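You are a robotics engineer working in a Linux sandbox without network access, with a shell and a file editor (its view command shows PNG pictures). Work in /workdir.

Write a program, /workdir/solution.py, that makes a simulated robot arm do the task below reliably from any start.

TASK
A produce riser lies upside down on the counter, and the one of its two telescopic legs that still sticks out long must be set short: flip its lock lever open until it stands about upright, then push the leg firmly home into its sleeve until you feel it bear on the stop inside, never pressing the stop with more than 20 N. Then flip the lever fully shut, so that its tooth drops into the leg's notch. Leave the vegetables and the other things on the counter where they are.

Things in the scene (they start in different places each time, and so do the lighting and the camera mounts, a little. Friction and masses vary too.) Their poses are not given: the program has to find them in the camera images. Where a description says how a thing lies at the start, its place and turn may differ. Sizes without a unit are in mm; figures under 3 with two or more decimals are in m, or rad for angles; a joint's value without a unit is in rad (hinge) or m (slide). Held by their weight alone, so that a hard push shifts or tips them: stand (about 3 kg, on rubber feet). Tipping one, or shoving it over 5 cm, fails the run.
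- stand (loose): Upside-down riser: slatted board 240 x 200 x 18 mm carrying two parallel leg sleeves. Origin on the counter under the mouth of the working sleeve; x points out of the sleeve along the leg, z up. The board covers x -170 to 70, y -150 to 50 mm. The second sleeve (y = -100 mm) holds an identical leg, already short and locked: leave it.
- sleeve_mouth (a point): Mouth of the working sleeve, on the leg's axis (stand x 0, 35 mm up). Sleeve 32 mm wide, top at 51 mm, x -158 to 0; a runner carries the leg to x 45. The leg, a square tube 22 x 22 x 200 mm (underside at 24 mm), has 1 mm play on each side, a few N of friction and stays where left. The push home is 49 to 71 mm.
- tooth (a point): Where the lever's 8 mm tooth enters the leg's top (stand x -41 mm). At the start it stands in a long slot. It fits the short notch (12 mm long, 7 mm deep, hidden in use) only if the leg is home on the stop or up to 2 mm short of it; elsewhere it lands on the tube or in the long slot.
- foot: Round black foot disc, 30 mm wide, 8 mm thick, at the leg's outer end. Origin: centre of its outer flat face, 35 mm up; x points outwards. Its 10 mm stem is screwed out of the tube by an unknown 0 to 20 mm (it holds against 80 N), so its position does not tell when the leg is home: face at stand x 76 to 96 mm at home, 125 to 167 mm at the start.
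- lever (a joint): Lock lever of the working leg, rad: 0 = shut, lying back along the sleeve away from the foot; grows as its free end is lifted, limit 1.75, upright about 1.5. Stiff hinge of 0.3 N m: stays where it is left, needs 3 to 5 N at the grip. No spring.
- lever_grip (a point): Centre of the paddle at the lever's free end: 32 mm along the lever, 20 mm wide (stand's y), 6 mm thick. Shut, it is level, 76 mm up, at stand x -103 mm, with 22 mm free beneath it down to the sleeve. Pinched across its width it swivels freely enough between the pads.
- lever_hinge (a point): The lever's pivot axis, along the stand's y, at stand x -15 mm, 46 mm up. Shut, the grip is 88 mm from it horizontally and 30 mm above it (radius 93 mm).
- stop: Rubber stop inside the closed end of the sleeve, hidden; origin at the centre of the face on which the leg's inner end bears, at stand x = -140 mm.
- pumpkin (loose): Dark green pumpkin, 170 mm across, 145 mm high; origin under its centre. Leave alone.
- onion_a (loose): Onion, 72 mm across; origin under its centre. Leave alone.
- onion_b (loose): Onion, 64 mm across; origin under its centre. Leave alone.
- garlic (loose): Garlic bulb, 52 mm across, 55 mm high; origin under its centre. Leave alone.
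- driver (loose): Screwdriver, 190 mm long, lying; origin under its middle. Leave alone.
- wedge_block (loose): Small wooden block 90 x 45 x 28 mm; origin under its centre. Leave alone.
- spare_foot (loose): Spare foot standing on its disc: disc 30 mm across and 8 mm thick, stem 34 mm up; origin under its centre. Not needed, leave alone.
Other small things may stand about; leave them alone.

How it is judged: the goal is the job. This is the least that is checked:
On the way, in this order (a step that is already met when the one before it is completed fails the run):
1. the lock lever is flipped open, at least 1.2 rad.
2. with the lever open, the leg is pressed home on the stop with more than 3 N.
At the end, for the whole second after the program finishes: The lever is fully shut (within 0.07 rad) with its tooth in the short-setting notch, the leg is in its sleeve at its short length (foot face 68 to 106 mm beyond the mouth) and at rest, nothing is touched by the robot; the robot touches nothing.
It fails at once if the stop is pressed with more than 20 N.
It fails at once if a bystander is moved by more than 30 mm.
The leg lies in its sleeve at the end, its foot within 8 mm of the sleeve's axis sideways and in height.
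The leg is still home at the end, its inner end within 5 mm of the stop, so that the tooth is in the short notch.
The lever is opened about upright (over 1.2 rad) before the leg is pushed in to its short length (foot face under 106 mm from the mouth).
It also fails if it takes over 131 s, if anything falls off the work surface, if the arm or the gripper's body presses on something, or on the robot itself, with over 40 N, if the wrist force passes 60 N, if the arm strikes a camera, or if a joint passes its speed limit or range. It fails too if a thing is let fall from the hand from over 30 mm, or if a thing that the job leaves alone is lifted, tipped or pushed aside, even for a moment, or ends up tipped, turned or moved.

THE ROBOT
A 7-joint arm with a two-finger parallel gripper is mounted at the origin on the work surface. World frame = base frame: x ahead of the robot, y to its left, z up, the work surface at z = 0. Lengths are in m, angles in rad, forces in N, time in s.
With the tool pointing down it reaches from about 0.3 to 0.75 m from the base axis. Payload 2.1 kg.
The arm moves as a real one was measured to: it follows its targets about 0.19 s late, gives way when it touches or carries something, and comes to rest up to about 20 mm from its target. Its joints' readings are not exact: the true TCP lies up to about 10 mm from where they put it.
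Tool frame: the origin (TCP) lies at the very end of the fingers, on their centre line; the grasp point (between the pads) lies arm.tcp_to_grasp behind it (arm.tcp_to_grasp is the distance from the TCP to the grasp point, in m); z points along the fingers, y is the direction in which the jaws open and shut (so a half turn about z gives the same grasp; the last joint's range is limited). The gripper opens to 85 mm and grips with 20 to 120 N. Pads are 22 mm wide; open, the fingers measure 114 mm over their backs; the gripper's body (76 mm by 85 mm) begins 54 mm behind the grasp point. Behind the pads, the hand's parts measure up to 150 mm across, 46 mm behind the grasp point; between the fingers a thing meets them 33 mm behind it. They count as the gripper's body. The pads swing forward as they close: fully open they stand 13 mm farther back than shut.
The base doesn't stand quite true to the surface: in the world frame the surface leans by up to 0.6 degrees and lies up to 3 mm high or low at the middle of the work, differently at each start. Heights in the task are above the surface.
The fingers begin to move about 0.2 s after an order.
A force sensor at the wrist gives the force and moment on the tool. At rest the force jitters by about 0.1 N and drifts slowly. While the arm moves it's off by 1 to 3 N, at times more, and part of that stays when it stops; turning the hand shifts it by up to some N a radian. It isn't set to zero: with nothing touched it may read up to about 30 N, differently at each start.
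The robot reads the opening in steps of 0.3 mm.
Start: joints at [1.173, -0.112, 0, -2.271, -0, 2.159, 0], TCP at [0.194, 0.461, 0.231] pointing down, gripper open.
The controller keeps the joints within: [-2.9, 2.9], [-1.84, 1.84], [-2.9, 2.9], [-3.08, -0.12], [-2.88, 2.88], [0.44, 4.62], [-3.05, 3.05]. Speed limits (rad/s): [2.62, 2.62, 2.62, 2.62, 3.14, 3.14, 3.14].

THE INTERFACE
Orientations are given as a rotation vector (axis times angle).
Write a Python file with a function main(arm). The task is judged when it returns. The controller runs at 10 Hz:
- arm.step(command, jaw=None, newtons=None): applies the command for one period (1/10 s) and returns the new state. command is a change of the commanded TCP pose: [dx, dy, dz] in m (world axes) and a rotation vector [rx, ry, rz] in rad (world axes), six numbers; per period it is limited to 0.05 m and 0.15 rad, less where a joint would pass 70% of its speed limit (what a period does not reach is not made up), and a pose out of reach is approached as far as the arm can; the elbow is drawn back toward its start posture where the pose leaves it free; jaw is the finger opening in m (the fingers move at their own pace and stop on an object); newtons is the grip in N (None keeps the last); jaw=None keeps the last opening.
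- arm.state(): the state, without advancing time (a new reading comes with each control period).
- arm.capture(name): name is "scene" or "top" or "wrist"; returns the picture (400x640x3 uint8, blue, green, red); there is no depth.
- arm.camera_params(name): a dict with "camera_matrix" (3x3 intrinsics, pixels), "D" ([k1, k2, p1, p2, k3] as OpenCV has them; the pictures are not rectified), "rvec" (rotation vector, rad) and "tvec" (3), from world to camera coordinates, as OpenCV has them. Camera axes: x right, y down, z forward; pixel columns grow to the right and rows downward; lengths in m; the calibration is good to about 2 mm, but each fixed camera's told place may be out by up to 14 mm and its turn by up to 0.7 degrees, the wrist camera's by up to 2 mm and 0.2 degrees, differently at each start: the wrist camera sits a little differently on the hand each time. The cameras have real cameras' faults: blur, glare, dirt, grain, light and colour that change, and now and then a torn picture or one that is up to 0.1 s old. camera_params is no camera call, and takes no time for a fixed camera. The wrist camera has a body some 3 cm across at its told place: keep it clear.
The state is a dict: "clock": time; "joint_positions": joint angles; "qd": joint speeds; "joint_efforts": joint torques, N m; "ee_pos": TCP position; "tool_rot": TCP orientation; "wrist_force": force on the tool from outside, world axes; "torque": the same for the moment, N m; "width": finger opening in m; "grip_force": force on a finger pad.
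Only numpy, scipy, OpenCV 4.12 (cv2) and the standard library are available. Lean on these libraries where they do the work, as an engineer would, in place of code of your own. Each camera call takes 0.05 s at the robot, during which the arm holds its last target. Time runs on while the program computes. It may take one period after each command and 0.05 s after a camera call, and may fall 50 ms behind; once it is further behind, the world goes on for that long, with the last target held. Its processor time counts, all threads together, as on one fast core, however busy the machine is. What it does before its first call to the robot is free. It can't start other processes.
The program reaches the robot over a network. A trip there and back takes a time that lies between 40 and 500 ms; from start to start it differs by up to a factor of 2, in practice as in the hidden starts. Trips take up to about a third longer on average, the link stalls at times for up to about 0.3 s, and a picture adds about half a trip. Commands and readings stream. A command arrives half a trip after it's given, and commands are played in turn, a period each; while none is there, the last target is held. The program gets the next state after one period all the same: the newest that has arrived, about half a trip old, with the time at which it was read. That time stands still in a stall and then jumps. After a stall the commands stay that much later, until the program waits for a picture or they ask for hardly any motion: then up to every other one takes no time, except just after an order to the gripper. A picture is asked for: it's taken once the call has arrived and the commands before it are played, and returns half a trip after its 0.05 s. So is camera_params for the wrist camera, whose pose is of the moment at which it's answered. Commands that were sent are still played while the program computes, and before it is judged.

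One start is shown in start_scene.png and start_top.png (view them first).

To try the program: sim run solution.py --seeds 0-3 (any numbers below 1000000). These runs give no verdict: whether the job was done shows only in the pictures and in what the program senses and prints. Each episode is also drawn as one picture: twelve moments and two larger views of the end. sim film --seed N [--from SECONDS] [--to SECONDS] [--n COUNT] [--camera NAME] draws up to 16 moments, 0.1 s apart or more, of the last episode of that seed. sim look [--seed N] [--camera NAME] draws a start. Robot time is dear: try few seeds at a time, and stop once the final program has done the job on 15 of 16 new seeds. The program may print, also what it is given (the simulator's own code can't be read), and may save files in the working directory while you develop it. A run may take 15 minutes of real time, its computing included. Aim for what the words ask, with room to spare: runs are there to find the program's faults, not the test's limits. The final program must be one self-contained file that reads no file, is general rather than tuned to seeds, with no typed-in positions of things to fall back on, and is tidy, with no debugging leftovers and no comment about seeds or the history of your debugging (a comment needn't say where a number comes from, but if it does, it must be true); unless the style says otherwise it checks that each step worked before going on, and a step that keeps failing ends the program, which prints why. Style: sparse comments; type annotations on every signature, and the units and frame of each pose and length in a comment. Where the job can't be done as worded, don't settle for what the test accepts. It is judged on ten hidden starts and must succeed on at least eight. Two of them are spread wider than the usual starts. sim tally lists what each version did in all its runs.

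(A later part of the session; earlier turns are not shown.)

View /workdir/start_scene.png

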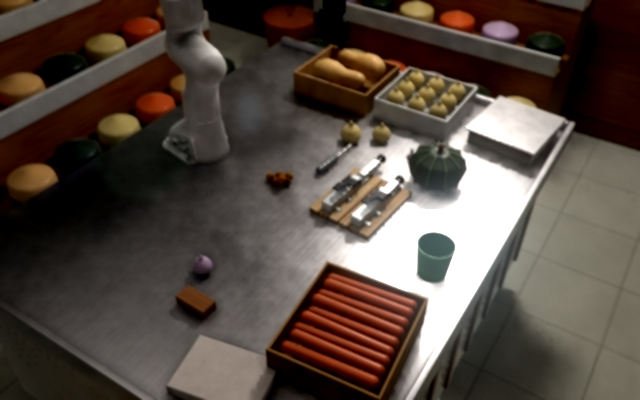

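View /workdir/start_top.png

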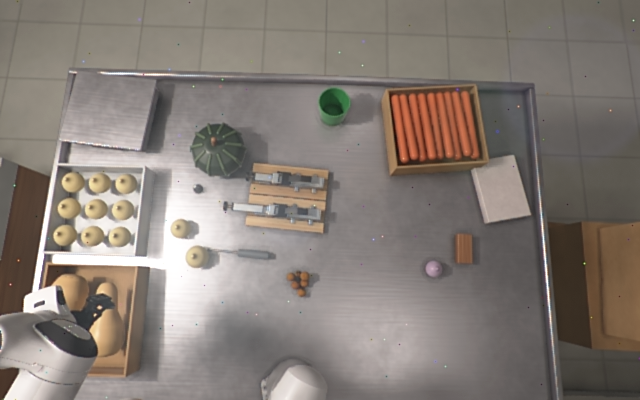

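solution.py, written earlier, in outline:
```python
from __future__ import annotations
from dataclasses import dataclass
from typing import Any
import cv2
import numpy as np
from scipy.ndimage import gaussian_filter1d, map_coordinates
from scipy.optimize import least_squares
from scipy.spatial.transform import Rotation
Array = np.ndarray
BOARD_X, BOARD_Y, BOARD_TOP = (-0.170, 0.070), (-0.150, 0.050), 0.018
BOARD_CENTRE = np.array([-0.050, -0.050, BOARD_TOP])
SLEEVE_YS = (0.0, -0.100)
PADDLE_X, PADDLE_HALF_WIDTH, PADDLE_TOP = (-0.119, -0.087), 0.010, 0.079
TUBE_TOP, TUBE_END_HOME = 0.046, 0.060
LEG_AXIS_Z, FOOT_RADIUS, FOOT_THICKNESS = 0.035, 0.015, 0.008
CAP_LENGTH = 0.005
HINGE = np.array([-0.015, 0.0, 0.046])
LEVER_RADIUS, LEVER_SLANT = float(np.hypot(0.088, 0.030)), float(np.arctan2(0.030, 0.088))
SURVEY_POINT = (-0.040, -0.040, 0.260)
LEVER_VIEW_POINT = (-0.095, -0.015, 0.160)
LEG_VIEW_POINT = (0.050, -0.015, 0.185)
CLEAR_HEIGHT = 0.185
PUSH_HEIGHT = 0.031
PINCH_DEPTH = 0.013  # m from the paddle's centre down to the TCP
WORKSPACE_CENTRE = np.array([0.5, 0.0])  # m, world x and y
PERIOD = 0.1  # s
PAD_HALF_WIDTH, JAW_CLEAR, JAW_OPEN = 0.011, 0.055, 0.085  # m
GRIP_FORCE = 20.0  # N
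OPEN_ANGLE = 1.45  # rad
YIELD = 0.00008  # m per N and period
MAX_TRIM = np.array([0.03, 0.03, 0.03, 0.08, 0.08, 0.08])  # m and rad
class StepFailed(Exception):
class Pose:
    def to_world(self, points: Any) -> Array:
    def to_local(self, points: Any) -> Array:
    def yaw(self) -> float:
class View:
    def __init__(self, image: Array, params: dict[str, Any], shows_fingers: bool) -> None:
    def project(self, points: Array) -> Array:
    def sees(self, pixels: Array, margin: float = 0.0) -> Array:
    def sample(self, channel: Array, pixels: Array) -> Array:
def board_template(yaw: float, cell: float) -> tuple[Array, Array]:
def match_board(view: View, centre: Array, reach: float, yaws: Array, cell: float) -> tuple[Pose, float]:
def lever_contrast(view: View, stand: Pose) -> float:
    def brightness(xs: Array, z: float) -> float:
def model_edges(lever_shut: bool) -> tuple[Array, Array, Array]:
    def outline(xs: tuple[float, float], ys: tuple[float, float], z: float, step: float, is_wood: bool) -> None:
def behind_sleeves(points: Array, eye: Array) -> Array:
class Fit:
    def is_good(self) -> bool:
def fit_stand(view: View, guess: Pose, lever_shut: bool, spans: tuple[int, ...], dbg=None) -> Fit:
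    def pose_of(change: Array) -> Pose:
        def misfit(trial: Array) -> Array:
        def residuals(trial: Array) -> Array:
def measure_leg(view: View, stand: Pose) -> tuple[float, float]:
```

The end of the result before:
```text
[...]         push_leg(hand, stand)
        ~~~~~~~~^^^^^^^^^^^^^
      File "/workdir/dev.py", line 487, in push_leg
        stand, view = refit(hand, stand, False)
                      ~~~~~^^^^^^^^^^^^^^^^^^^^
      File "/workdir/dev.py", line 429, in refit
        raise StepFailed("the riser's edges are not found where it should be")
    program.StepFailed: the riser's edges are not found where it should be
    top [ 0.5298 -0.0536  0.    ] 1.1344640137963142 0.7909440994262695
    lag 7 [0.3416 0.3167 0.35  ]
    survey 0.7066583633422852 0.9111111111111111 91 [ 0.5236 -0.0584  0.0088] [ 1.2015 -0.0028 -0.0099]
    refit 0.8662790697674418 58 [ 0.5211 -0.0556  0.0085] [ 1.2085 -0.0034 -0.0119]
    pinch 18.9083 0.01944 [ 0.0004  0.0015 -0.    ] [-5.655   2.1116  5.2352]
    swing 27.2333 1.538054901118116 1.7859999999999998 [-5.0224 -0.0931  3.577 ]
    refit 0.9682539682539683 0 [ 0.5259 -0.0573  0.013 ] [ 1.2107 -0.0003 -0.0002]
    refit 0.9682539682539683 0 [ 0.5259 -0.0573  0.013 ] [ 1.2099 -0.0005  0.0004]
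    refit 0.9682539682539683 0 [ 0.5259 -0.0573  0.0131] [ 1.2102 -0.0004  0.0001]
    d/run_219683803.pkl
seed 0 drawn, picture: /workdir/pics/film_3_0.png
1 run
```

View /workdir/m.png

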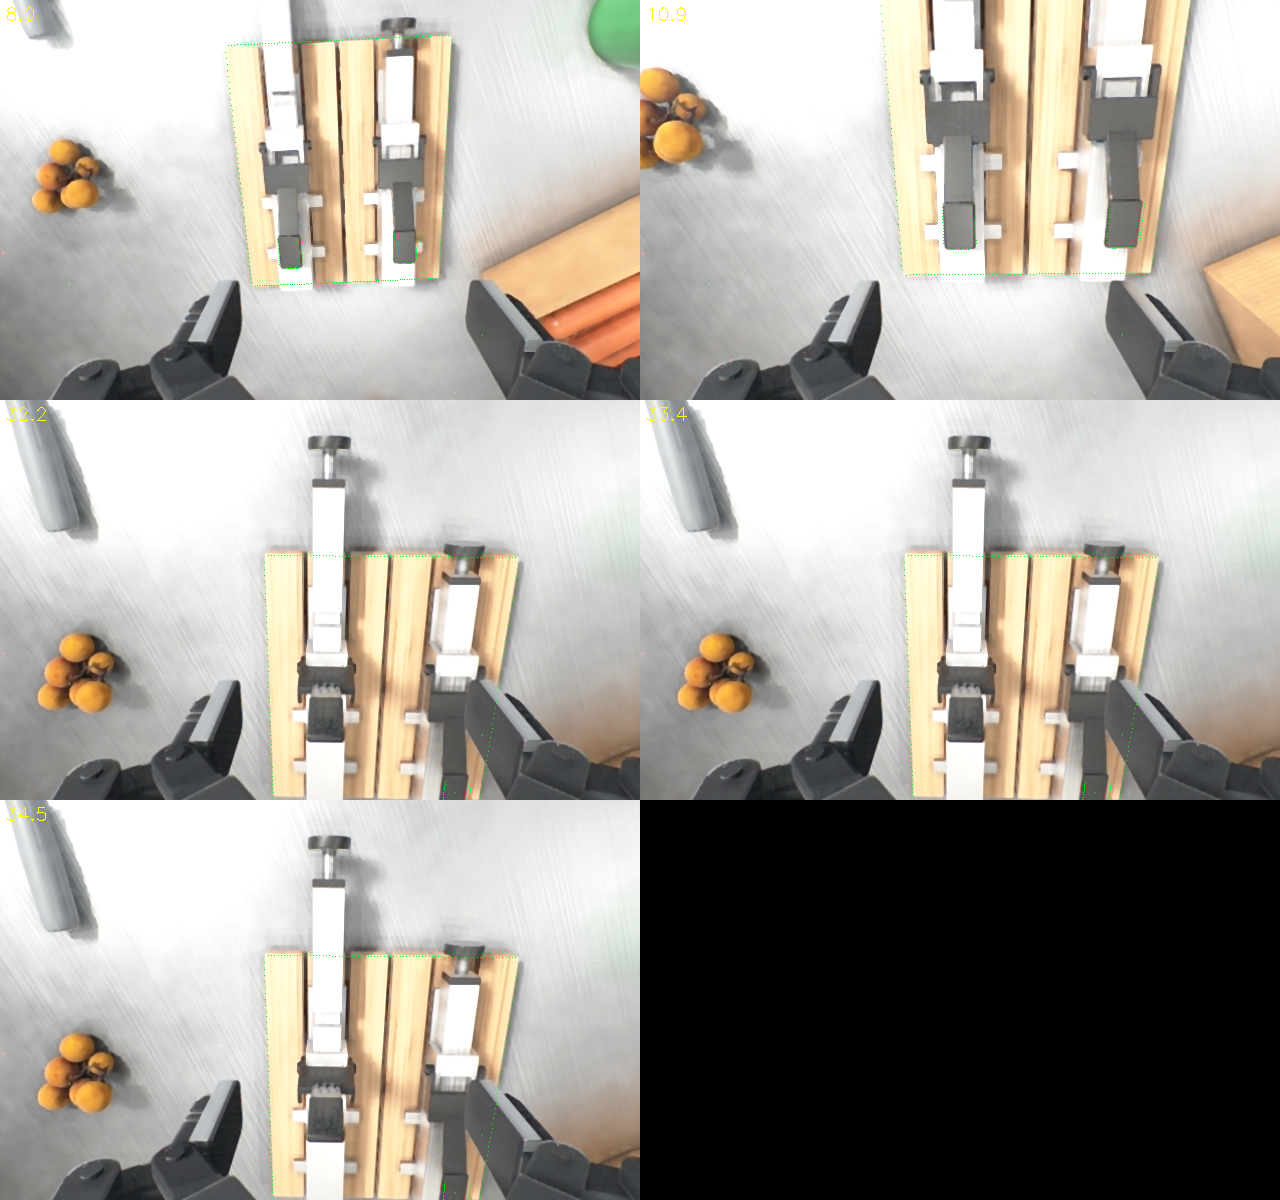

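```bash
cd /workdir; cat > log.py <<'E'
import pickle,sys,glob,os,cv2,numpy as np
import solution as S
from scipy.spatial.transform import Rotation as R
np.set_printoptions(precision=1,suppress=True,linewidth=200,sign=' ',floatmode='fixed')
fn=sys.argv[3] if len(sys.argv)>3 else max(glob.glob('d/run*'),key=os.path.getmtime)
t0,t1=map(float,sys.argv[1:3])
L=pickle.load(open(fn,'rb'))
P=L['s0']['ee_pos'].copy(); f0=None
for c,j,s,n in L['steps']:
    P=P+c[:3]; t=s['clock']
    if t0<=t<=t1:
        if f0 is None:
            f=[f for f in L['fits'] if L['shots'][f[0]][3]<t0+1][-1]; st=S.Pose(f[4],R.from_rotvec(f[5])); f0=s['wrist_force']
        m=st.to_local(s['ee_pos']); e=(R.from_rotvec(s['tool_rot'])*S.tool_pose(st,[0,0,0]).rot.inv()).as_rotvec()
        print('%.2f'%t,n[0][:6].ljust(6),m*1e3,(st.to_local(P)-m)*1e3,'F',st.rot.inv().apply(s['wrist_force']-f0),'r',(e*1e3).astype(int),'w%.0f'%(s['width']*1e3),'a%.2f'%S.lever_angle(m))
E
python3 log.py 11.5 30
```

```text
11.50 move   [-96.6 -15.2 158.6] [ -4.4   9.0 -32.6] F [ 0.0  0.0  0.0] r [ -8  22 -22] w85 a0.67
11.63 move   [-96.6 -15.2 158.6] [ -5.8  13.5 -45.7] F [-0.1 -0.0  0.1] r [ -8  22 -22] w85 a0.67
11.71 move   [-96.6 -15.2 158.5] [ -6.4  15.2 -50.5] F [-0.0 -0.3  0.4] r [ -8  22 -22] w85 a0.67
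11.82 move   [-97.0 -14.5 155.8] [ -6.0  14.5 -47.8] F [-0.2 -0.2  1.0] r [ -9  19 -22] w78 a0.65
11.92 move   [-97.9 -11.7 148.3] [ -5.1  11.7 -40.3] F [ 0.3 -1.2  1.3] r [-10  16 -21] w65 a0.62
12.03 move   [-100.0   -6.0  133.2] [ -3.0   6.0 -25.2] F [-0.6 -0.1 -0.6] r [-10  18 -18] w55 a0.54
12.13 move   [-101.7   -1.1  119.6] [ -1.3   1.1 -11.6] F [-0.2  0.0 -1.0] r [-10  20 -17] w55 a0.46
12.23 move   [-102.8    2.5  109.7] [-0.2 -2.5 -1.7] F [-0.1  0.4 -0.7] r [-10  24 -15] w55 a0.39
12.31 move   [-103.2    3.7  106.2] [ 0.2 -3.7  1.8] F [ 0.0  0.4 -0.8] r [-10  26 -15] w55 a0.36
12.41 move   [-103.0    3.7  105.4] [ 0.0 -3.7  2.6] F [ 0.1  0.4  0.3] r [-10  25 -15] w55 a0.36
12.53 settle [-102.8    3.3  105.5] [-0.2 -4.4  3.2] F [ 0.3  0.1  0.1] r [-10  24 -15] w55 a0.36
12.63 settle [-102.6    3.2  105.5] [-0.4 -5.0  3.8] F [ 0.2  0.1  0.0] r [-10  23 -15] w55 a0.36
12.70 settle [-102.6    3.3  105.5] [-0.6 -5.5  4.1] F [ 0.2 -0.0 -0.1] r [-10  23 -15] w55 a0.36
12.83 settle [-102.6    3.2  105.5] [-0.6 -5.8  4.4] F [ 0.2 -0.0  0.0] r [ -9  23 -15] w55 a0.36
12.93 settle [-102.6    3.1  105.6] [-0.7 -5.8  4.5] F [ 0.1 -0.0 -0.2] r [ -9  22 -14] w55 a0.36
13.03 settle [-102.8    1.9  105.9] [-0.5 -4.8  4.3] F [ 0.0 -0.2 -0.0] r [-10  19 -10] w55 a0.36
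13.13 settle [-103.2    0.9  106.1] [-0.1 -3.5  4.1] F [ 0.0 -0.0  0.1] r [-9 14 -7] w55 a0.36
13.23 settle [-103.6    0.1  106.3] [ 0.4 -2.5  4.0] F [-0.0 -0.1 -0.3] r [-7 11 -5] w55 a0.36
13.33 settle [-103.8   -0.5  106.5] [ 0.9 -1.7  4.0] F [-0.3  0.2 -0.2] r [-6  9 -3] w55 a0.36
13.42 wait   [-103.9   -0.9  106.6] [ 1.0 -1.4  3.9] F [-0.1  0.4 -0.2] r [-5  7 -2] w55 a0.36
13.50 wait   [-103.9   -1.1  106.6] [ 1.0 -1.2  3.9] F [-0.1  0.5 -0.2] r [-5  6 -1] w55 a0.36
13.60 wait   [-103.9   -1.2  106.7] [ 0.9 -1.1  3.8] F [-0.2  0.5 -0.2] r [-4  6  0] w55 a0.36
13.73 wait   [-103.6   -1.1  106.7] [ 0.7 -1.1  3.8] F [-0.1  0.2 -0.2] r [-3  5  0] w55 a0.36
13.82 move   [-103.4   -1.2  106.7] [ 0.6 -0.8  3.0] F [-0.2  0.3 -0.2] r [-2  5  0] w55 a0.37
13.93 move   [-103.4   -1.2  106.7] [ 0.5 -0.6  0.8] F [-0.0  0.3 -0.1] r [-2  5  0] w55 a0.37
14.03 move   [-103.3   -1.2  106.7] [ 0.6 -0.3 -2.8] F [-0.1  0.3 -0.2] r [-2  5  0] w55 a0.37
14.12 move   [-103.3   -1.3  106.7] [ 0.6 -0.1 -7.5] F [-0.0  0.3 -0.2] r [-2  4  0] w55 a0.37
14.22 move   [-103.3   -1.3  106.7] [  0.6   0.0 -12.9] F [ 0.1  0.4 -0.2] r [-2  4  0] w55 a0.37
14.31 move   [-103.2   -1.4  106.7] [  0.5   0.3 -18.7] F [-0.0  0.3 -0.0] r [-1  4  0] w55 a0.37
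14.41 move   [-103.1   -1.5  106.4] [  0.4   0.4 -24.2] F [-0.2 -0.1  0.0] r [-1  2  0] w55 a0.37
14.53 move   [-103.0   -0.8  104.9] [  0.3  -0.1 -28.1] F [-0.1 -0.1  0.3] r [-1  0  0] w55 a0.36
14.62 move   [-103.0    0.2  102.8] [  0.3  -1.1 -30.7] F [-0.4 -0.1 -0.0] r [ 0 -2  0] w55 a0.34
14.73 move   [-103.0    1.3   98.4] [  0.2  -2.5 -29.9] F [-0.2  0.1  0.1] r [ 0 -4  0] w55 a0.31
14.82 move   [-102.9    1.9   93.7] [  0.2  -3.5 -27.4] F [-0.1  0.3  0.2] r [ 0 -5  0] w55 a0.28
14.93 move   [-103.0    2.4   87.2] [  0.2  -4.5 -21.7] F [-0.1 -0.1 -0.3] r [ 0 -5  0] w55 a0.22
15.02 move   [-103.0    2.5   82.1] [  0.2  -5.1 -16.6] F [-0.4  0.1 -0.6] r [ 0 -4  0] w55 a0.18
15.11 move   [-103.0    2.7   76.9] [  0.2  -5.5 -11.4] F [ 0.0  0.4  0.2] r [ 0 -3  0] w55 a0.13
15.20 move   [-103.0    2.7   72.5] [ 0.3 -5.8 -7.0] F [-0.3 -0.2 -0.1] r [ 0 -2  0] w55 a0.09
15.32 move   [-103.1    2.9   68.0] [ 0.4 -6.1 -2.5] F [-0.1  0.1 -0.5] r [ 0  0  0] w55 a0.05
15.41 move   [-103.1    3.1   66.3] [ 0.4 -6.5 -0.8] F [-0.4 -0.1 -0.2] r [ 0  0  0] w55 a0.03
15.52 move   [-103.2    3.1   65.4] [ 0.5 -7.0  0.1] F [-0.4  0.2 -0.3] r [ 0  0  0] w55 a0.02
15.62 move   [-103.2    3.1   65.4] [ 0.5 -7.4  0.1] F [-0.1 -0.1 -0.3] r [ 0  0  0] w55 a0.02
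15.72 settle [-103.1    3.1   65.4] [ 0.5 -7.8 -0.6] F [-0.2 -0.1 -0.2] r [ 0  0  0] w55 a0.02
15.83 settle [-103.1    3.0   65.4] [ 0.4 -8.1 -1.1] F [-0.1 -0.0 -0.2] r [ 0  0  0] w55 a0.02
15.93 settle [-103.1    2.9   65.4] [ 0.4 -8.3 -1.5] F [-0.0 -0.0 -0.3] r [ 0  0  0] w55 a0.02
16.01 settle [-103.0    2.8   65.5] [ 0.4 -8.4 -1.8] F [-0.0  0.1 -0.2] r [ 0  0  0] w55 a0.02
16.13 settle [-103.0    2.7   65.5] [ 0.3 -8.6 -2.0] F [-0.1  0.1 -0.3] r [ 0 -1  0] w55 a0.03
16.23 settle [-103.0    2.6   65.5] [ 0.3 -8.7 -2.2] F [ 0.0  0.1 -0.3] r [ 0 -1  0] w55 a0.03
16.29 settle [-102.9    2.6   65.4] [ 0.2 -8.9 -2.1] F [-0.1  0.1 -0.2] r [ 0 -1  0] w55 a0.02
16.40 settle [-102.9    2.6   65.1] [ 0.3 -9.2 -2.1] F [-0.3  0.3 -0.2] r [ 0 -1  0] w55 a0.02
16.52 settle [-102.9    2.6   64.6] [ 0.2 -9.5 -1.8] F [ 0.1  0.1 -0.2] r [ 1 -1  0] w55 a0.02
16.62 settle [-102.9    2.7   64.2] [ 0.2 -9.9 -1.5] F [ 0.1  0.0 -0.3] r [ 1 -1  0] w55 a0.01
16.72 settle [-102.9    2.6   64.0] [  0.2 -10.1  -1.4] F [ 0.2  0.2 -0.3] r [ 1 -1  0] w55 a0.01
16.82 settle [-102.9    2.7   63.7] [  0.2 -10.5  -1.1] F [ 0.1 -0.0 -0.4] r [ 1 -1  0] w55 a0.01
16.93 settle [-102.9    2.7   63.6] [  0.1 -10.7  -1.0] F [-0.0 -0.2 -0.3] r [ 1 -1  0] w55 a0.01
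17.02 settle [-102.8    2.6   63.4] [  0.1 -10.9  -0.8] F [-0.0 -0.1 -0.3] r [ 1 -1  0] w55 a0.00
17.10 settle [-102.8    2.4   63.3] [  0.1 -11.0  -0.7] F [ 0.1 -0.1 -0.1] r [ 1 -1  0] w55 a0.00
17.23 settle [-102.8    1.9   63.2] [ -0.0 -10.8  -0.6] F [-0.2 -0.0 -0.2] r [ 1 -1  0] w55 a0.00
17.33 settle [-102.8    1.6   63.1] [ -0.1 -10.5  -0.6] F [-0.1 -0.0 -0.4] r [ 1 -1  0] w55 a0.00
17.41 settle [-102.8    1.3   63.1] [ -0.1 -10.3  -0.6] F [-0.2 -0.1 -0.5] r [ 1 -1  0] w55 a0.00
17.48 wait   [-102.7    1.1   63.0] [ -0.2 -10.1  -0.5] F [-0.4 -0.1 -0.6] r [ 1 -1  0] w55 a0.00
17.63 wait   [-102.7    0.6   63.0] [-0.2 -9.6 -0.5] F [-0.3  0.1 -0.7] r [ 1 -2  0] w55 a0.00
17.73 wait   [-102.7    0.4   63.0] [-0.2 -9.4 -0.5] F [-0.3  0.3 -0.6] r [ 1 -2  0] w55 a0.00
17.82 wait   [-102.6    0.2   62.9] [-0.3 -9.1 -0.4] F [-0.3  0.1 -0.5] r [ 1 -2  0] w55 a0.00
17.93 set_ja [-102.6   -0.0   62.9] [-0.3 -8.9 -0.4] F [-0.2  0.2 -0.5] r [ 1 -2  0] w55 a0.00
17.98 wait   [-102.6   -0.1   62.9] [-0.3 -8.9 -0.4] F [-0.2  0.3 -0.5] r [ 1 -2  0] w55 a0.00
18.13 wait   [-102.6   -0.1   62.8] [-0.3 -8.9 -0.3] F [-0.2  0.2 -0.4] r [ 1 -2  0] w55 a-0.00
18.22 wait   [-102.6   -0.1   62.8] [-0.3 -8.9 -0.3] F [-0.2  0.1 -0.5] r [ 1 -2  0] w55 a-0.00
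18.32 wait   [-102.6   -0.1   62.8] [-0.3 -8.9 -0.3] F [-0.3  0.1 -0.4] r [ 1 -2  0] w55 a-0.00
18.43 wait   [-102.5   -0.1   62.8] [-0.3 -8.9 -0.3] F [-0.2  0.1 -0.5] r [ 2 -2  0] w52 a-0.00
18.53 wait   [-102.5   -0.1   62.8] [-0.3 -8.9 -0.3] F [-0.2  0.0 -0.5] r [ 2 -2  0] w36 a-0.00
18.63 wait   [-102.6    0.6   62.7] [-0.3 -9.5 -0.2] F [-0.8 14.4 13.7] r [ 2  0  0] w21 a-0.00
18.73 wait   [-102.6    1.6   63.0] [ -0.3 -10.5  -0.4] F [-0.1  6.2  4.5] r [ 3  2  0] w19 a0.00
18.82 wait   [-102.5    1.6   62.9] [ -0.3 -10.5  -0.4] F [-0.6  6.1  4.8] r [ 3  2  0] w19 a0.00
18.91 wait   [-102.6    1.5   63.0] [ -0.3 -10.5  -0.4] F [-0.5  6.1  4.7] r [ 3  2  0] w19 a0.00
19.00 swing_ [-102.6    1.6   62.9] [  0.7 -10.1   2.7] F [-0.7  6.1  4.8] r [ 4  2  0] w19 a0.00
19.13 swing_ [-102.5    1.6   62.9] [ 1.7 -9.6  5.8] F [-0.6  6.0  4.8] r [ 4  2  0] w19 a0.00
19.21 swing_ [-102.5    1.5   63.0] [ 2.9 -9.1  8.8] F [-0.6  6.1  4.8] r [ 4  1  0] w19 a0.00
19.32 swing_ [-102.6    1.6   63.0] [ 4.1 -8.6 11.8] F [-0.5  6.1  4.7] r [ 4  1  0] w19 a0.00
19.42 swing_ [-102.5    1.5   63.0] [ 5.5 -8.1 14.7] F [-0.9  6.1  4.9] r [ 4  1  0] w19 a0.00
19.52 swing_ [-102.5    1.6   62.9] [ 6.9 -7.7 17.6] F [-1.3  6.1  4.9] r [ 4  1  0] w19 a0.00
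19.61 swing_ [-102.5    1.5   63.0] [ 8.5 -7.2 20.4] F [-1.6  5.9  3.5] r [ 4  1  0] w19 a0.00
19.73 swing_ [-102.4    1.6   63.0] [10.0 -6.7 23.1] F [-2.3  5.3  1.6] r [ 4  1  0] w19 a0.00
19.83 swing_ [-102.4    1.6   63.2] [11.7 -6.3 25.7] F [-2.8  4.4 -0.7] r [ 4  1  0] w19 a0.00
19.93 swing_ [-102.3    1.6   63.2] [13.5 -5.9 28.2] F [-3.4  3.6 -2.7] r [ 4  2  0] w19 a0.00
20.02 swing_ [-102.3    1.6   63.4] [15.3 -5.6 30.6] F [-3.8  3.1 -3.2] r [ 4  1  0] w19 a0.01
20.12 swing_ [-102.0    1.6   64.2] [17.1 -5.3 32.3] F [-4.0  2.7 -4.0] r [ 4  1  0] w19 a0.02
20.21 swing_ [-101.5    1.6   65.5] [18.6 -5.0 33.4] F [-5.0  2.5 -4.8] r [ 4  1  1] w19 a0.03
20.32 swing_ [-100.7    1.5   67.3] [20.0 -4.8 33.9] F [-4.7  2.0 -5.3] r [ 4  0  3] w19 a0.05
20.43 swing_ [-99.5   1.5  69.9] [21.0 -4.5 33.6] F [-5.0  1.8 -5.3] r [ 4  0  5] w19 a0.08
20.53 swing_ [-98.2   1.5  72.6] [22.0 -4.4 33.1] F [-5.3  1.7 -5.1] r [ 5 -1  7] w19 a0.12
20.61 swing_ [-97.0   1.4  74.7] [23.2 -4.1 33.0] F [-4.8  1.6 -5.2] r [ 5 -2  9] w19 a0.14
20.71 swing_ [-95.4   1.4  77.6] [24.0 -4.0 32.1] F [-4.5  1.7 -5.3] r [ 5 -3 12] w19 a0.18
20.82 swing_ [-93.3   1.3  80.9] [24.5 -3.8 30.8] F [-4.7  1.8 -4.6] r [ 5 -5 14] w19 a0.22
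20.92 swing_ [-91.6   1.3  83.3] [25.5 -3.6 30.1] F [-4.5  1.6 -5.4] r [ 5 -7 13] w19 a0.25
21.02 swing_ [-89.6   1.2  86.1] [26.2 -3.5 29.0] F [-4.7  1.3 -4.5] r [ 5 -8 12] w19 a0.29
21.11 swing_ [-88.0   1.2  88.1] [27.5 -3.3 28.6] F [-4.8  0.4 -4.3] r [ 4 -9 11] w19 a0.32
21.23 swing_ [-85.7   1.1  90.7] [28.0 -3.2 27.4] F [-5.7  0.3 -3.8] r [  3 -10  10] w19 a0.36
21.32 swing_ [-83.7   1.1  93.0] [28.9 -3.1 26.5] F [-5.7  0.9 -3.8] r [  2 -10   8] w19 a0.39
21.42 swing_ [-81.8   1.0  95.0] [29.9 -3.0 25.8] F [-5.7  0.6 -3.3] r [  0 -10   7] w19 a0.42
21.50 swing_ [-80.0   0.9  96.8] [31.1 -2.9 25.3] F [-6.1  0.8 -3.9] r [ 0 -9  6] w19 a0.45
21.62 swing_ [-77.4   0.8  99.2] [31.5 -2.7 24.0] F [-6.2  0.8 -3.5] r [-1 -8  5] w19 a0.49
21.73 swing_ [-74.7   0.8 101.5] [31.8 -2.6 22.6] F [-6.0  0.7 -3.2] r [-2 -6  4] w19 a0.53
21.82 swing_ [-72.5   0.7 103.3] [32.6 -2.5 21.8] F [-6.5  0.3 -2.6] r [-2 -5  3] w19 a0.56
21.93 swing_ [-69.7   0.7 105.3] [33.0 -2.4 20.5] F [-6.7  0.9 -1.5] r [-3 -4  3] w19 a0.59
22.03 swing_ [-67.2   0.6 107.1] [33.5 -2.3 19.4] F [-6.6  1.3 -1.8] r [-3 -3  2] w19 a0.63
22.12 swing_ [-64.7   0.5 108.8] [34.2 -2.2 18.4] F [-7.0  0.8 -1.9] r [-3 -3  1] w19 a0.66
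22.15 swing_ [-64.1   0.5 109.2] [36.6 -2.1 18.5] F [-7.3  1.1 -1.5] r [-3 -3  1] w19 a0.67
22.15 swing_ [-64.1   0.5 109.2] [39.7 -2.0 18.9] F [-7.3  1.1 -1.5] r [-3 -3  1] w19 a0.67
22.43 swing_ [-56.3   0.2 113.5] [35.1 -1.7 14.9] F [-6.8  1.2 -0.5] r [-3 -3  0] w19 a0.77
22.53 swing_ [-53.2   0.2 114.9] [35.2 -1.6 13.7] F [-7.3  1.3  0.4] r [-3 -3  0] w19 a0.81
22.63 swing_ [-51.3   0.1 115.8] [36.5 -1.4 12.9] F [-7.9  1.4  0.5] r [-3 -3  1] w19 a0.83
22.73 swing_ [-49.8   0.0 116.5] [38.1 -1.2 12.2] F [-7.5  1.4  0.6] r [-3 -3  0] w19 a0.85
22.83 swing_ [-47.6   0.0 117.3] [36.9 -1.1 11.6] F [-7.3  1.4  1.2] r [-3 -3  0] w19 a0.87
22.93 swing_ [-44.8  -0.1 118.4] [35.0 -0.9 10.7] F [-7.0  2.0  1.1] r [-3 -3  0] w19 a0.91
23.02 swing_ [-41.8  -0.1 119.3] [33.1 -0.8  9.9] F [-7.6  1.8  1.3] r [-3 -3  0] w19 a0.94
23.13 swing_ [-38.2  -0.3 120.5] [30.4 -0.5  8.9] F [-7.3  1.4  2.3] r [-3 -4  0] w19 a0.98
23.23 swing_ [-35.0  -0.3 121.3] [28.3 -0.3  8.2] F [-7.3  2.2  2.8] r [-3 -4  0] w19 a1.02
23.32 swing_ [-31.9  -0.4 122.0] [26.2 -0.1  7.7] F [-6.8  1.2  1.9] r [-3 -5  1] w19 a1.05
23.42 swing_ [-29.0  -0.5 122.6] [ 24.3   0.1   7.2] F [-6.3  0.8  1.5] r [-3 -6  1] w19 a1.09
23.53 swing_ [-27.0  -0.5 123.0] [ 23.4   0.2   6.9] F [-6.1  0.3  0.7] r [-3 -7  2] w19 a1.11
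23.63 swing_ [-25.9  -0.5 123.2] [ 23.4   0.3   6.8] F [-6.5 -0.4  0.2] r [-3 -7  2] w19 a1.12
23.72 swing_ [-25.1  -0.5 123.4] [ 23.6   0.3   6.5] F [-6.8 -0.4  0.2] r [-3 -8  2] w19 a1.13
23.81 swing_ [-24.2  -0.5 123.4] [ 23.8   0.2   6.3] F [-6.1 -1.4 -1.2] r [-3 -8  3] w19 a1.14
23.93 swing_ [-22.9  -0.4 123.7] [ 23.6   0.1   5.9] F [-5.7 -2.3 -2.6] r [-3 -8  3] w19 a1.16
24.03 swing_ [-21.8  -0.5 123.9] [ 23.6   0.0   5.4] F [-5.8 -2.7 -3.3] r [-3 -9  3] w19 a1.17
24.06 swing_ [-21.5  -0.5 123.9] [24.4 -0.1  5.0] F [-5.9 -2.6 -3.3] r [-3 -9  3] w19 a1.17
24.06 swing_ [-21.5  -0.5 123.9] [25.5 -0.3  4.6] F [-5.9 -2.6 -3.3] r [-3 -9  3] w19 a1.17
24.32 swing_ [-18.6  -0.6 124.3] [23.6 -0.5  3.8] F [-6.2 -2.4 -1.6] r [ -3 -10   3] w19 a1.20
24.40 swing_ [-17.8  -0.6 124.4] [24.0 -0.6  3.2] F [-6.1 -2.3 -2.0] r [ -3 -10   3] w19 a1.21
24.51 swing_ [-16.7  -0.7 124.5] [23.9 -0.8  2.6] F [-6.3 -1.8 -1.4] r [ -3 -10   3] w19 a1.22
24.61 swing_ [-15.8  -0.7 124.5] [24.1 -0.9  2.2] F [-5.8 -2.0 -1.4] r [-3 -9  3] w19 a1.23
24.73 swing_ [-14.8  -0.8 124.6] [24.1 -1.1  1.6] F [-6.1 -0.9 -0.9] r [-3 -8  3] w19 a1.24
24.83 swing_ [-13.7  -0.8 124.7] [24.1 -1.2  1.2] F [-5.7 -1.3 -1.2] r [-3 -7  2] w19 a1.26
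24.93 swing_ [-12.6  -0.8 124.7] [24.1 -1.3  0.7] F [-5.7 -1.0 -1.2] r [-3 -6  2] w19 a1.27
24.99 swing_ [-12.0  -0.8 124.7] [24.4 -1.4  0.3] F [-6.1 -1.2 -0.9] r [-3 -6  2] w19 a1.28
25.08 swing_ [-10.9  -0.8 124.7] [24.4 -1.5 -0.2] F [-5.7 -1.1 -1.2] r [-2 -5  1] w19 a1.29
25.22 swing_ [ -9.4  -0.9 124.8] [23.9 -1.5 -0.7] F [-6.0 -0.9  0.1] r [-2 -3  1] w19 a1.30
25.33 swing_ [ -7.9  -0.9 124.8] [23.5 -1.5 -1.2] F [-5.9 -0.3  0.0] r [-2 -2  1] w19 a1.32
25.42 swing_ [ -6.9  -0.9 124.7] [23.5 -1.6 -1.6] F [-5.6 -0.6  0.6] r [-2 -1  1] w19 a1.33
25.53 swing_ [ -5.7  -1.0 124.7] [23.3 -1.6 -2.0] F [-6.0 -0.3  1.3] r [-2  0  1] w19 a1.34
25.62 swing_ [ -4.7  -1.0 124.7] [23.4 -1.6 -2.4] F [-5.9 -0.5  1.0] r [-2  0  0] w19 a1.35
25.71 swing_ [ -3.7  -1.1 124.7] [23.4 -1.6 -2.7] F [-5.9  0.2  2.2] r [-2  0  0] w19 a1.36
25.81 swing_ [ -2.7  -1.1 124.6] [23.3 -1.6 -3.1] F [-5.7 -0.2  1.2] r [-2  0  0] w19 a1.38
25.93 swing_ [ -1.3  -1.1 124.5] [23.0 -1.7 -3.3] F [-5.8 -0.2  1.3] r [-1  0  0] w19 a1.39
26.03 swing_ [ -0.3  -1.1 124.4] [22.9 -1.6 -3.7] F [-5.9  0.2  3.1] r [-1  0  0] w19 a1.40
26.08 swing_ [  0.3  -1.2 124.4] [23.4 -1.6 -4.0] F [-5.8  0.2  3.3] r [-1  0  0] w19 a1.41
26.20 swing_ [  1.5  -1.2 124.3] [23.2 -1.6 -4.3] F [-6.0  0.2  2.5] r [-1  0  0] w19 a1.42
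26.32 swing_ [  2.8  -1.2 124.1] [22.9 -1.6 -4.5] F [-5.8  0.3  2.4] r [-1  1  0] w19 a1.44
26.41 swing_ [  3.7  -1.2 124.0] [23.0 -1.6 -4.7] F [-6.0  0.2  3.0] r [-1  1  0] w19 a1.45
26.50 swing_ [  4.7  -1.3 123.9] [23.0 -1.5 -5.0] F [-6.2  0.6  3.0] r [-1  1  0] w19 a1.46
26.60 wait   [  5.7  -1.2 123.7] [22.0 -1.5 -4.9] F [-6.0  0.5  3.3] r [-1  1  0] w19 a1.47
26.73 wait   [  7.1  -1.3 123.5] [20.6 -1.5 -4.6] F [-6.0  0.2  3.3] r [-1  1  1] w19 a1.48
26.82 wait   [  8.0  -1.3 123.3] [19.7 -1.5 -4.5] F [-6.1  0.4  3.1] r [-1  1  1] w19 a1.49
26.92 wait   [  9.1  -1.3 123.1] [18.6 -1.4 -4.3] F [-5.6  0.1  2.8] r [-1  1  1] w19 a1.50
26.92 wait   [  9.1  -1.3 123.1] [18.6 -1.4 -4.3] F [-5.6  0.1  2.8] r [-1  1  1] w19 a1.50
27.12 wait   [ 11.2  -1.4 122.7] [16.5 -1.4 -3.9] F [-5.4  0.0  3.0] r [-1  1  2] w19 a1.53
27.23 wait   [ 12.3  -1.4 122.5] [15.4 -1.4 -3.7] F [-5.0 -0.0  3.1] r [-1  2  2] w19 a1.54
27.32 set_ja [ 12.7  -1.4 122.4] [-0.4 -0.0  0.1] F [-5.3 -0.0  3.1] r [-1  2  2] w19 a1.54
27.42 wait   [ 13.0  -1.4 122.3] [-0.8  0.0  0.2] F [-5.1 -0.1  3.3] r [-1  2  2] w19 a1.55
27.53 wait   [ 13.1  -1.4 122.3] [-0.9  0.0  0.2] F [-5.2 -0.1  3.2] r [-1  2  2] w19 a1.55
27.63 wait   [ 13.2  -1.4 122.3] [-0.9  0.0  0.2] F [-5.1 -0.1  3.2] r [-1  2  2] w19 a1.55
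27.68 wait   [ 13.2  -1.4 122.3] [-0.9  0.0  0.2] F [-5.2 -0.1  3.1] r [-1  2  2] w19 a1.55
27.82 wait   [ 13.2  -1.4 122.4] [-0.9  0.1  0.1] F [-5.2 -0.0  3.2] r [-1  2  2] w19 a1.55
27.92 wait   [ 12.8  -1.5 122.3] [-0.6  0.1  0.2] F [-0.1  1.0  3.4] r [-1  2  2] w19 a1.54
28.01 wait   [ 12.6  -1.5 122.1] [-0.3  0.1  0.4] F [ 0.2 -0.3 -0.0] r [ 0  2  0] w25 a1.54
28.12 wait   [ 11.3  -1.6 121.5] [ 0.9  0.2  1.0] F [ 0.3 -0.1  0.1] r [ 0  3 -2] w43 a1.53
28.18 wait   [ 10.9  -1.6 121.2] [ 1.4  0.2  1.3] F [-0.1  0.0 -0.4] r [ 0  4 -3] w51 a1.53
28.32 wait   [ 10.5  -1.7 121.1] [ 1.7  0.3  1.4] F [ 0.1  0.1 -0.3] r [ 0  4 -4] w55 a1.52
28.40 wait   [ 10.6  -1.7 121.1] [ 1.7  0.3  1.4] F [ 0.1 -0.0 -0.3] r [ 0  4 -4] w55 a1.52
28.42 wait   [ 10.6  -1.6 121.1] [ 1.7  0.3  1.4] F [ 0.1  0.1 -0.1] r [ 0  4 -4] w55 a1.52
28.42 move   [ 10.6  -1.6 121.1] [ 1.7  0.3  4.5] F [ 0.1  0.1 -0.1] r [ 0  4 -4] w55 a1.52
28.73 move   [ 10.5  -1.7 121.1] [  1.7   0.3  13.2] F [ 0.2 -0.1 -0.3] r [ 0  4 -4] w55 a1.52
28.83 move   [ 10.5  -1.7 121.1] [  1.7   0.3  25.7] F [ 0.2 -0.1 -0.3] r [ 0  4 -4] w55 a1.52
28.93 move   [ 10.6  -1.7 121.1] [  1.7   0.3  39.6] F [ 0.1 -0.1 -0.3] r [ 0  4 -4] w55 a1.52
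29.02 move   [ 10.6  -1.7 121.1] [  1.7   0.3  52.1] F [ 0.2 -0.1 -0.1] r [ 0  4 -4] w55 a1.52
29.12 move   [ 10.5  -1.7 121.1] [  1.8   0.3  60.8] F [ 0.1 -0.1 -0.2] r [ 0  4 -4] w55 a1.52
29.23 move   [ 10.4  -1.7 121.6] [  1.8   0.3  63.4] F [-0.3  0.0 -1.1] r [ 0  5 -5] w55 a1.52
29.32 move   [ 10.4  -2.0 124.6] [  1.8   0.6  60.4] F [-0.2  0.2 -0.9] r [ 0  8 -5] w55 a1.51
29.40 move   [ 10.6  -2.8 131.4] [  1.7   1.4  53.6] F [-0.4  0.4 -1.1] r [ 0 11 -5] w55 a1.50
29.52 move   [ 10.7  -4.5 147.6] [  1.5   3.1  37.4] F [ 1.0  0.9 -1.1] r [ 0 11 -4] w55 a1.46
29.62 move   [ 10.8  -5.1 161.8] [  1.5   3.8  23.2] F [ 0.5  0.3 -0.9] r [-1  8 -4] w55 a1.44
29.71 move   [ 10.8  -5.2 171.5] [  1.5   3.9  13.5] F [ 0.2 -0.3 -0.3] r [-1  5 -4] w55 a1.43
29.83 move   [ 10.7  -4.6 178.9] [ 1.6  3.2  6.1] F [ 0.4  0.1  0.3] r [-2  2 -4] w55 a1.42
29.91 move   [ 10.7  -4.3 179.7] [ 1.6  2.9  5.3] F [ 0.3  0.2  0.0] r [-2  2 -4] w55 a1.42
```

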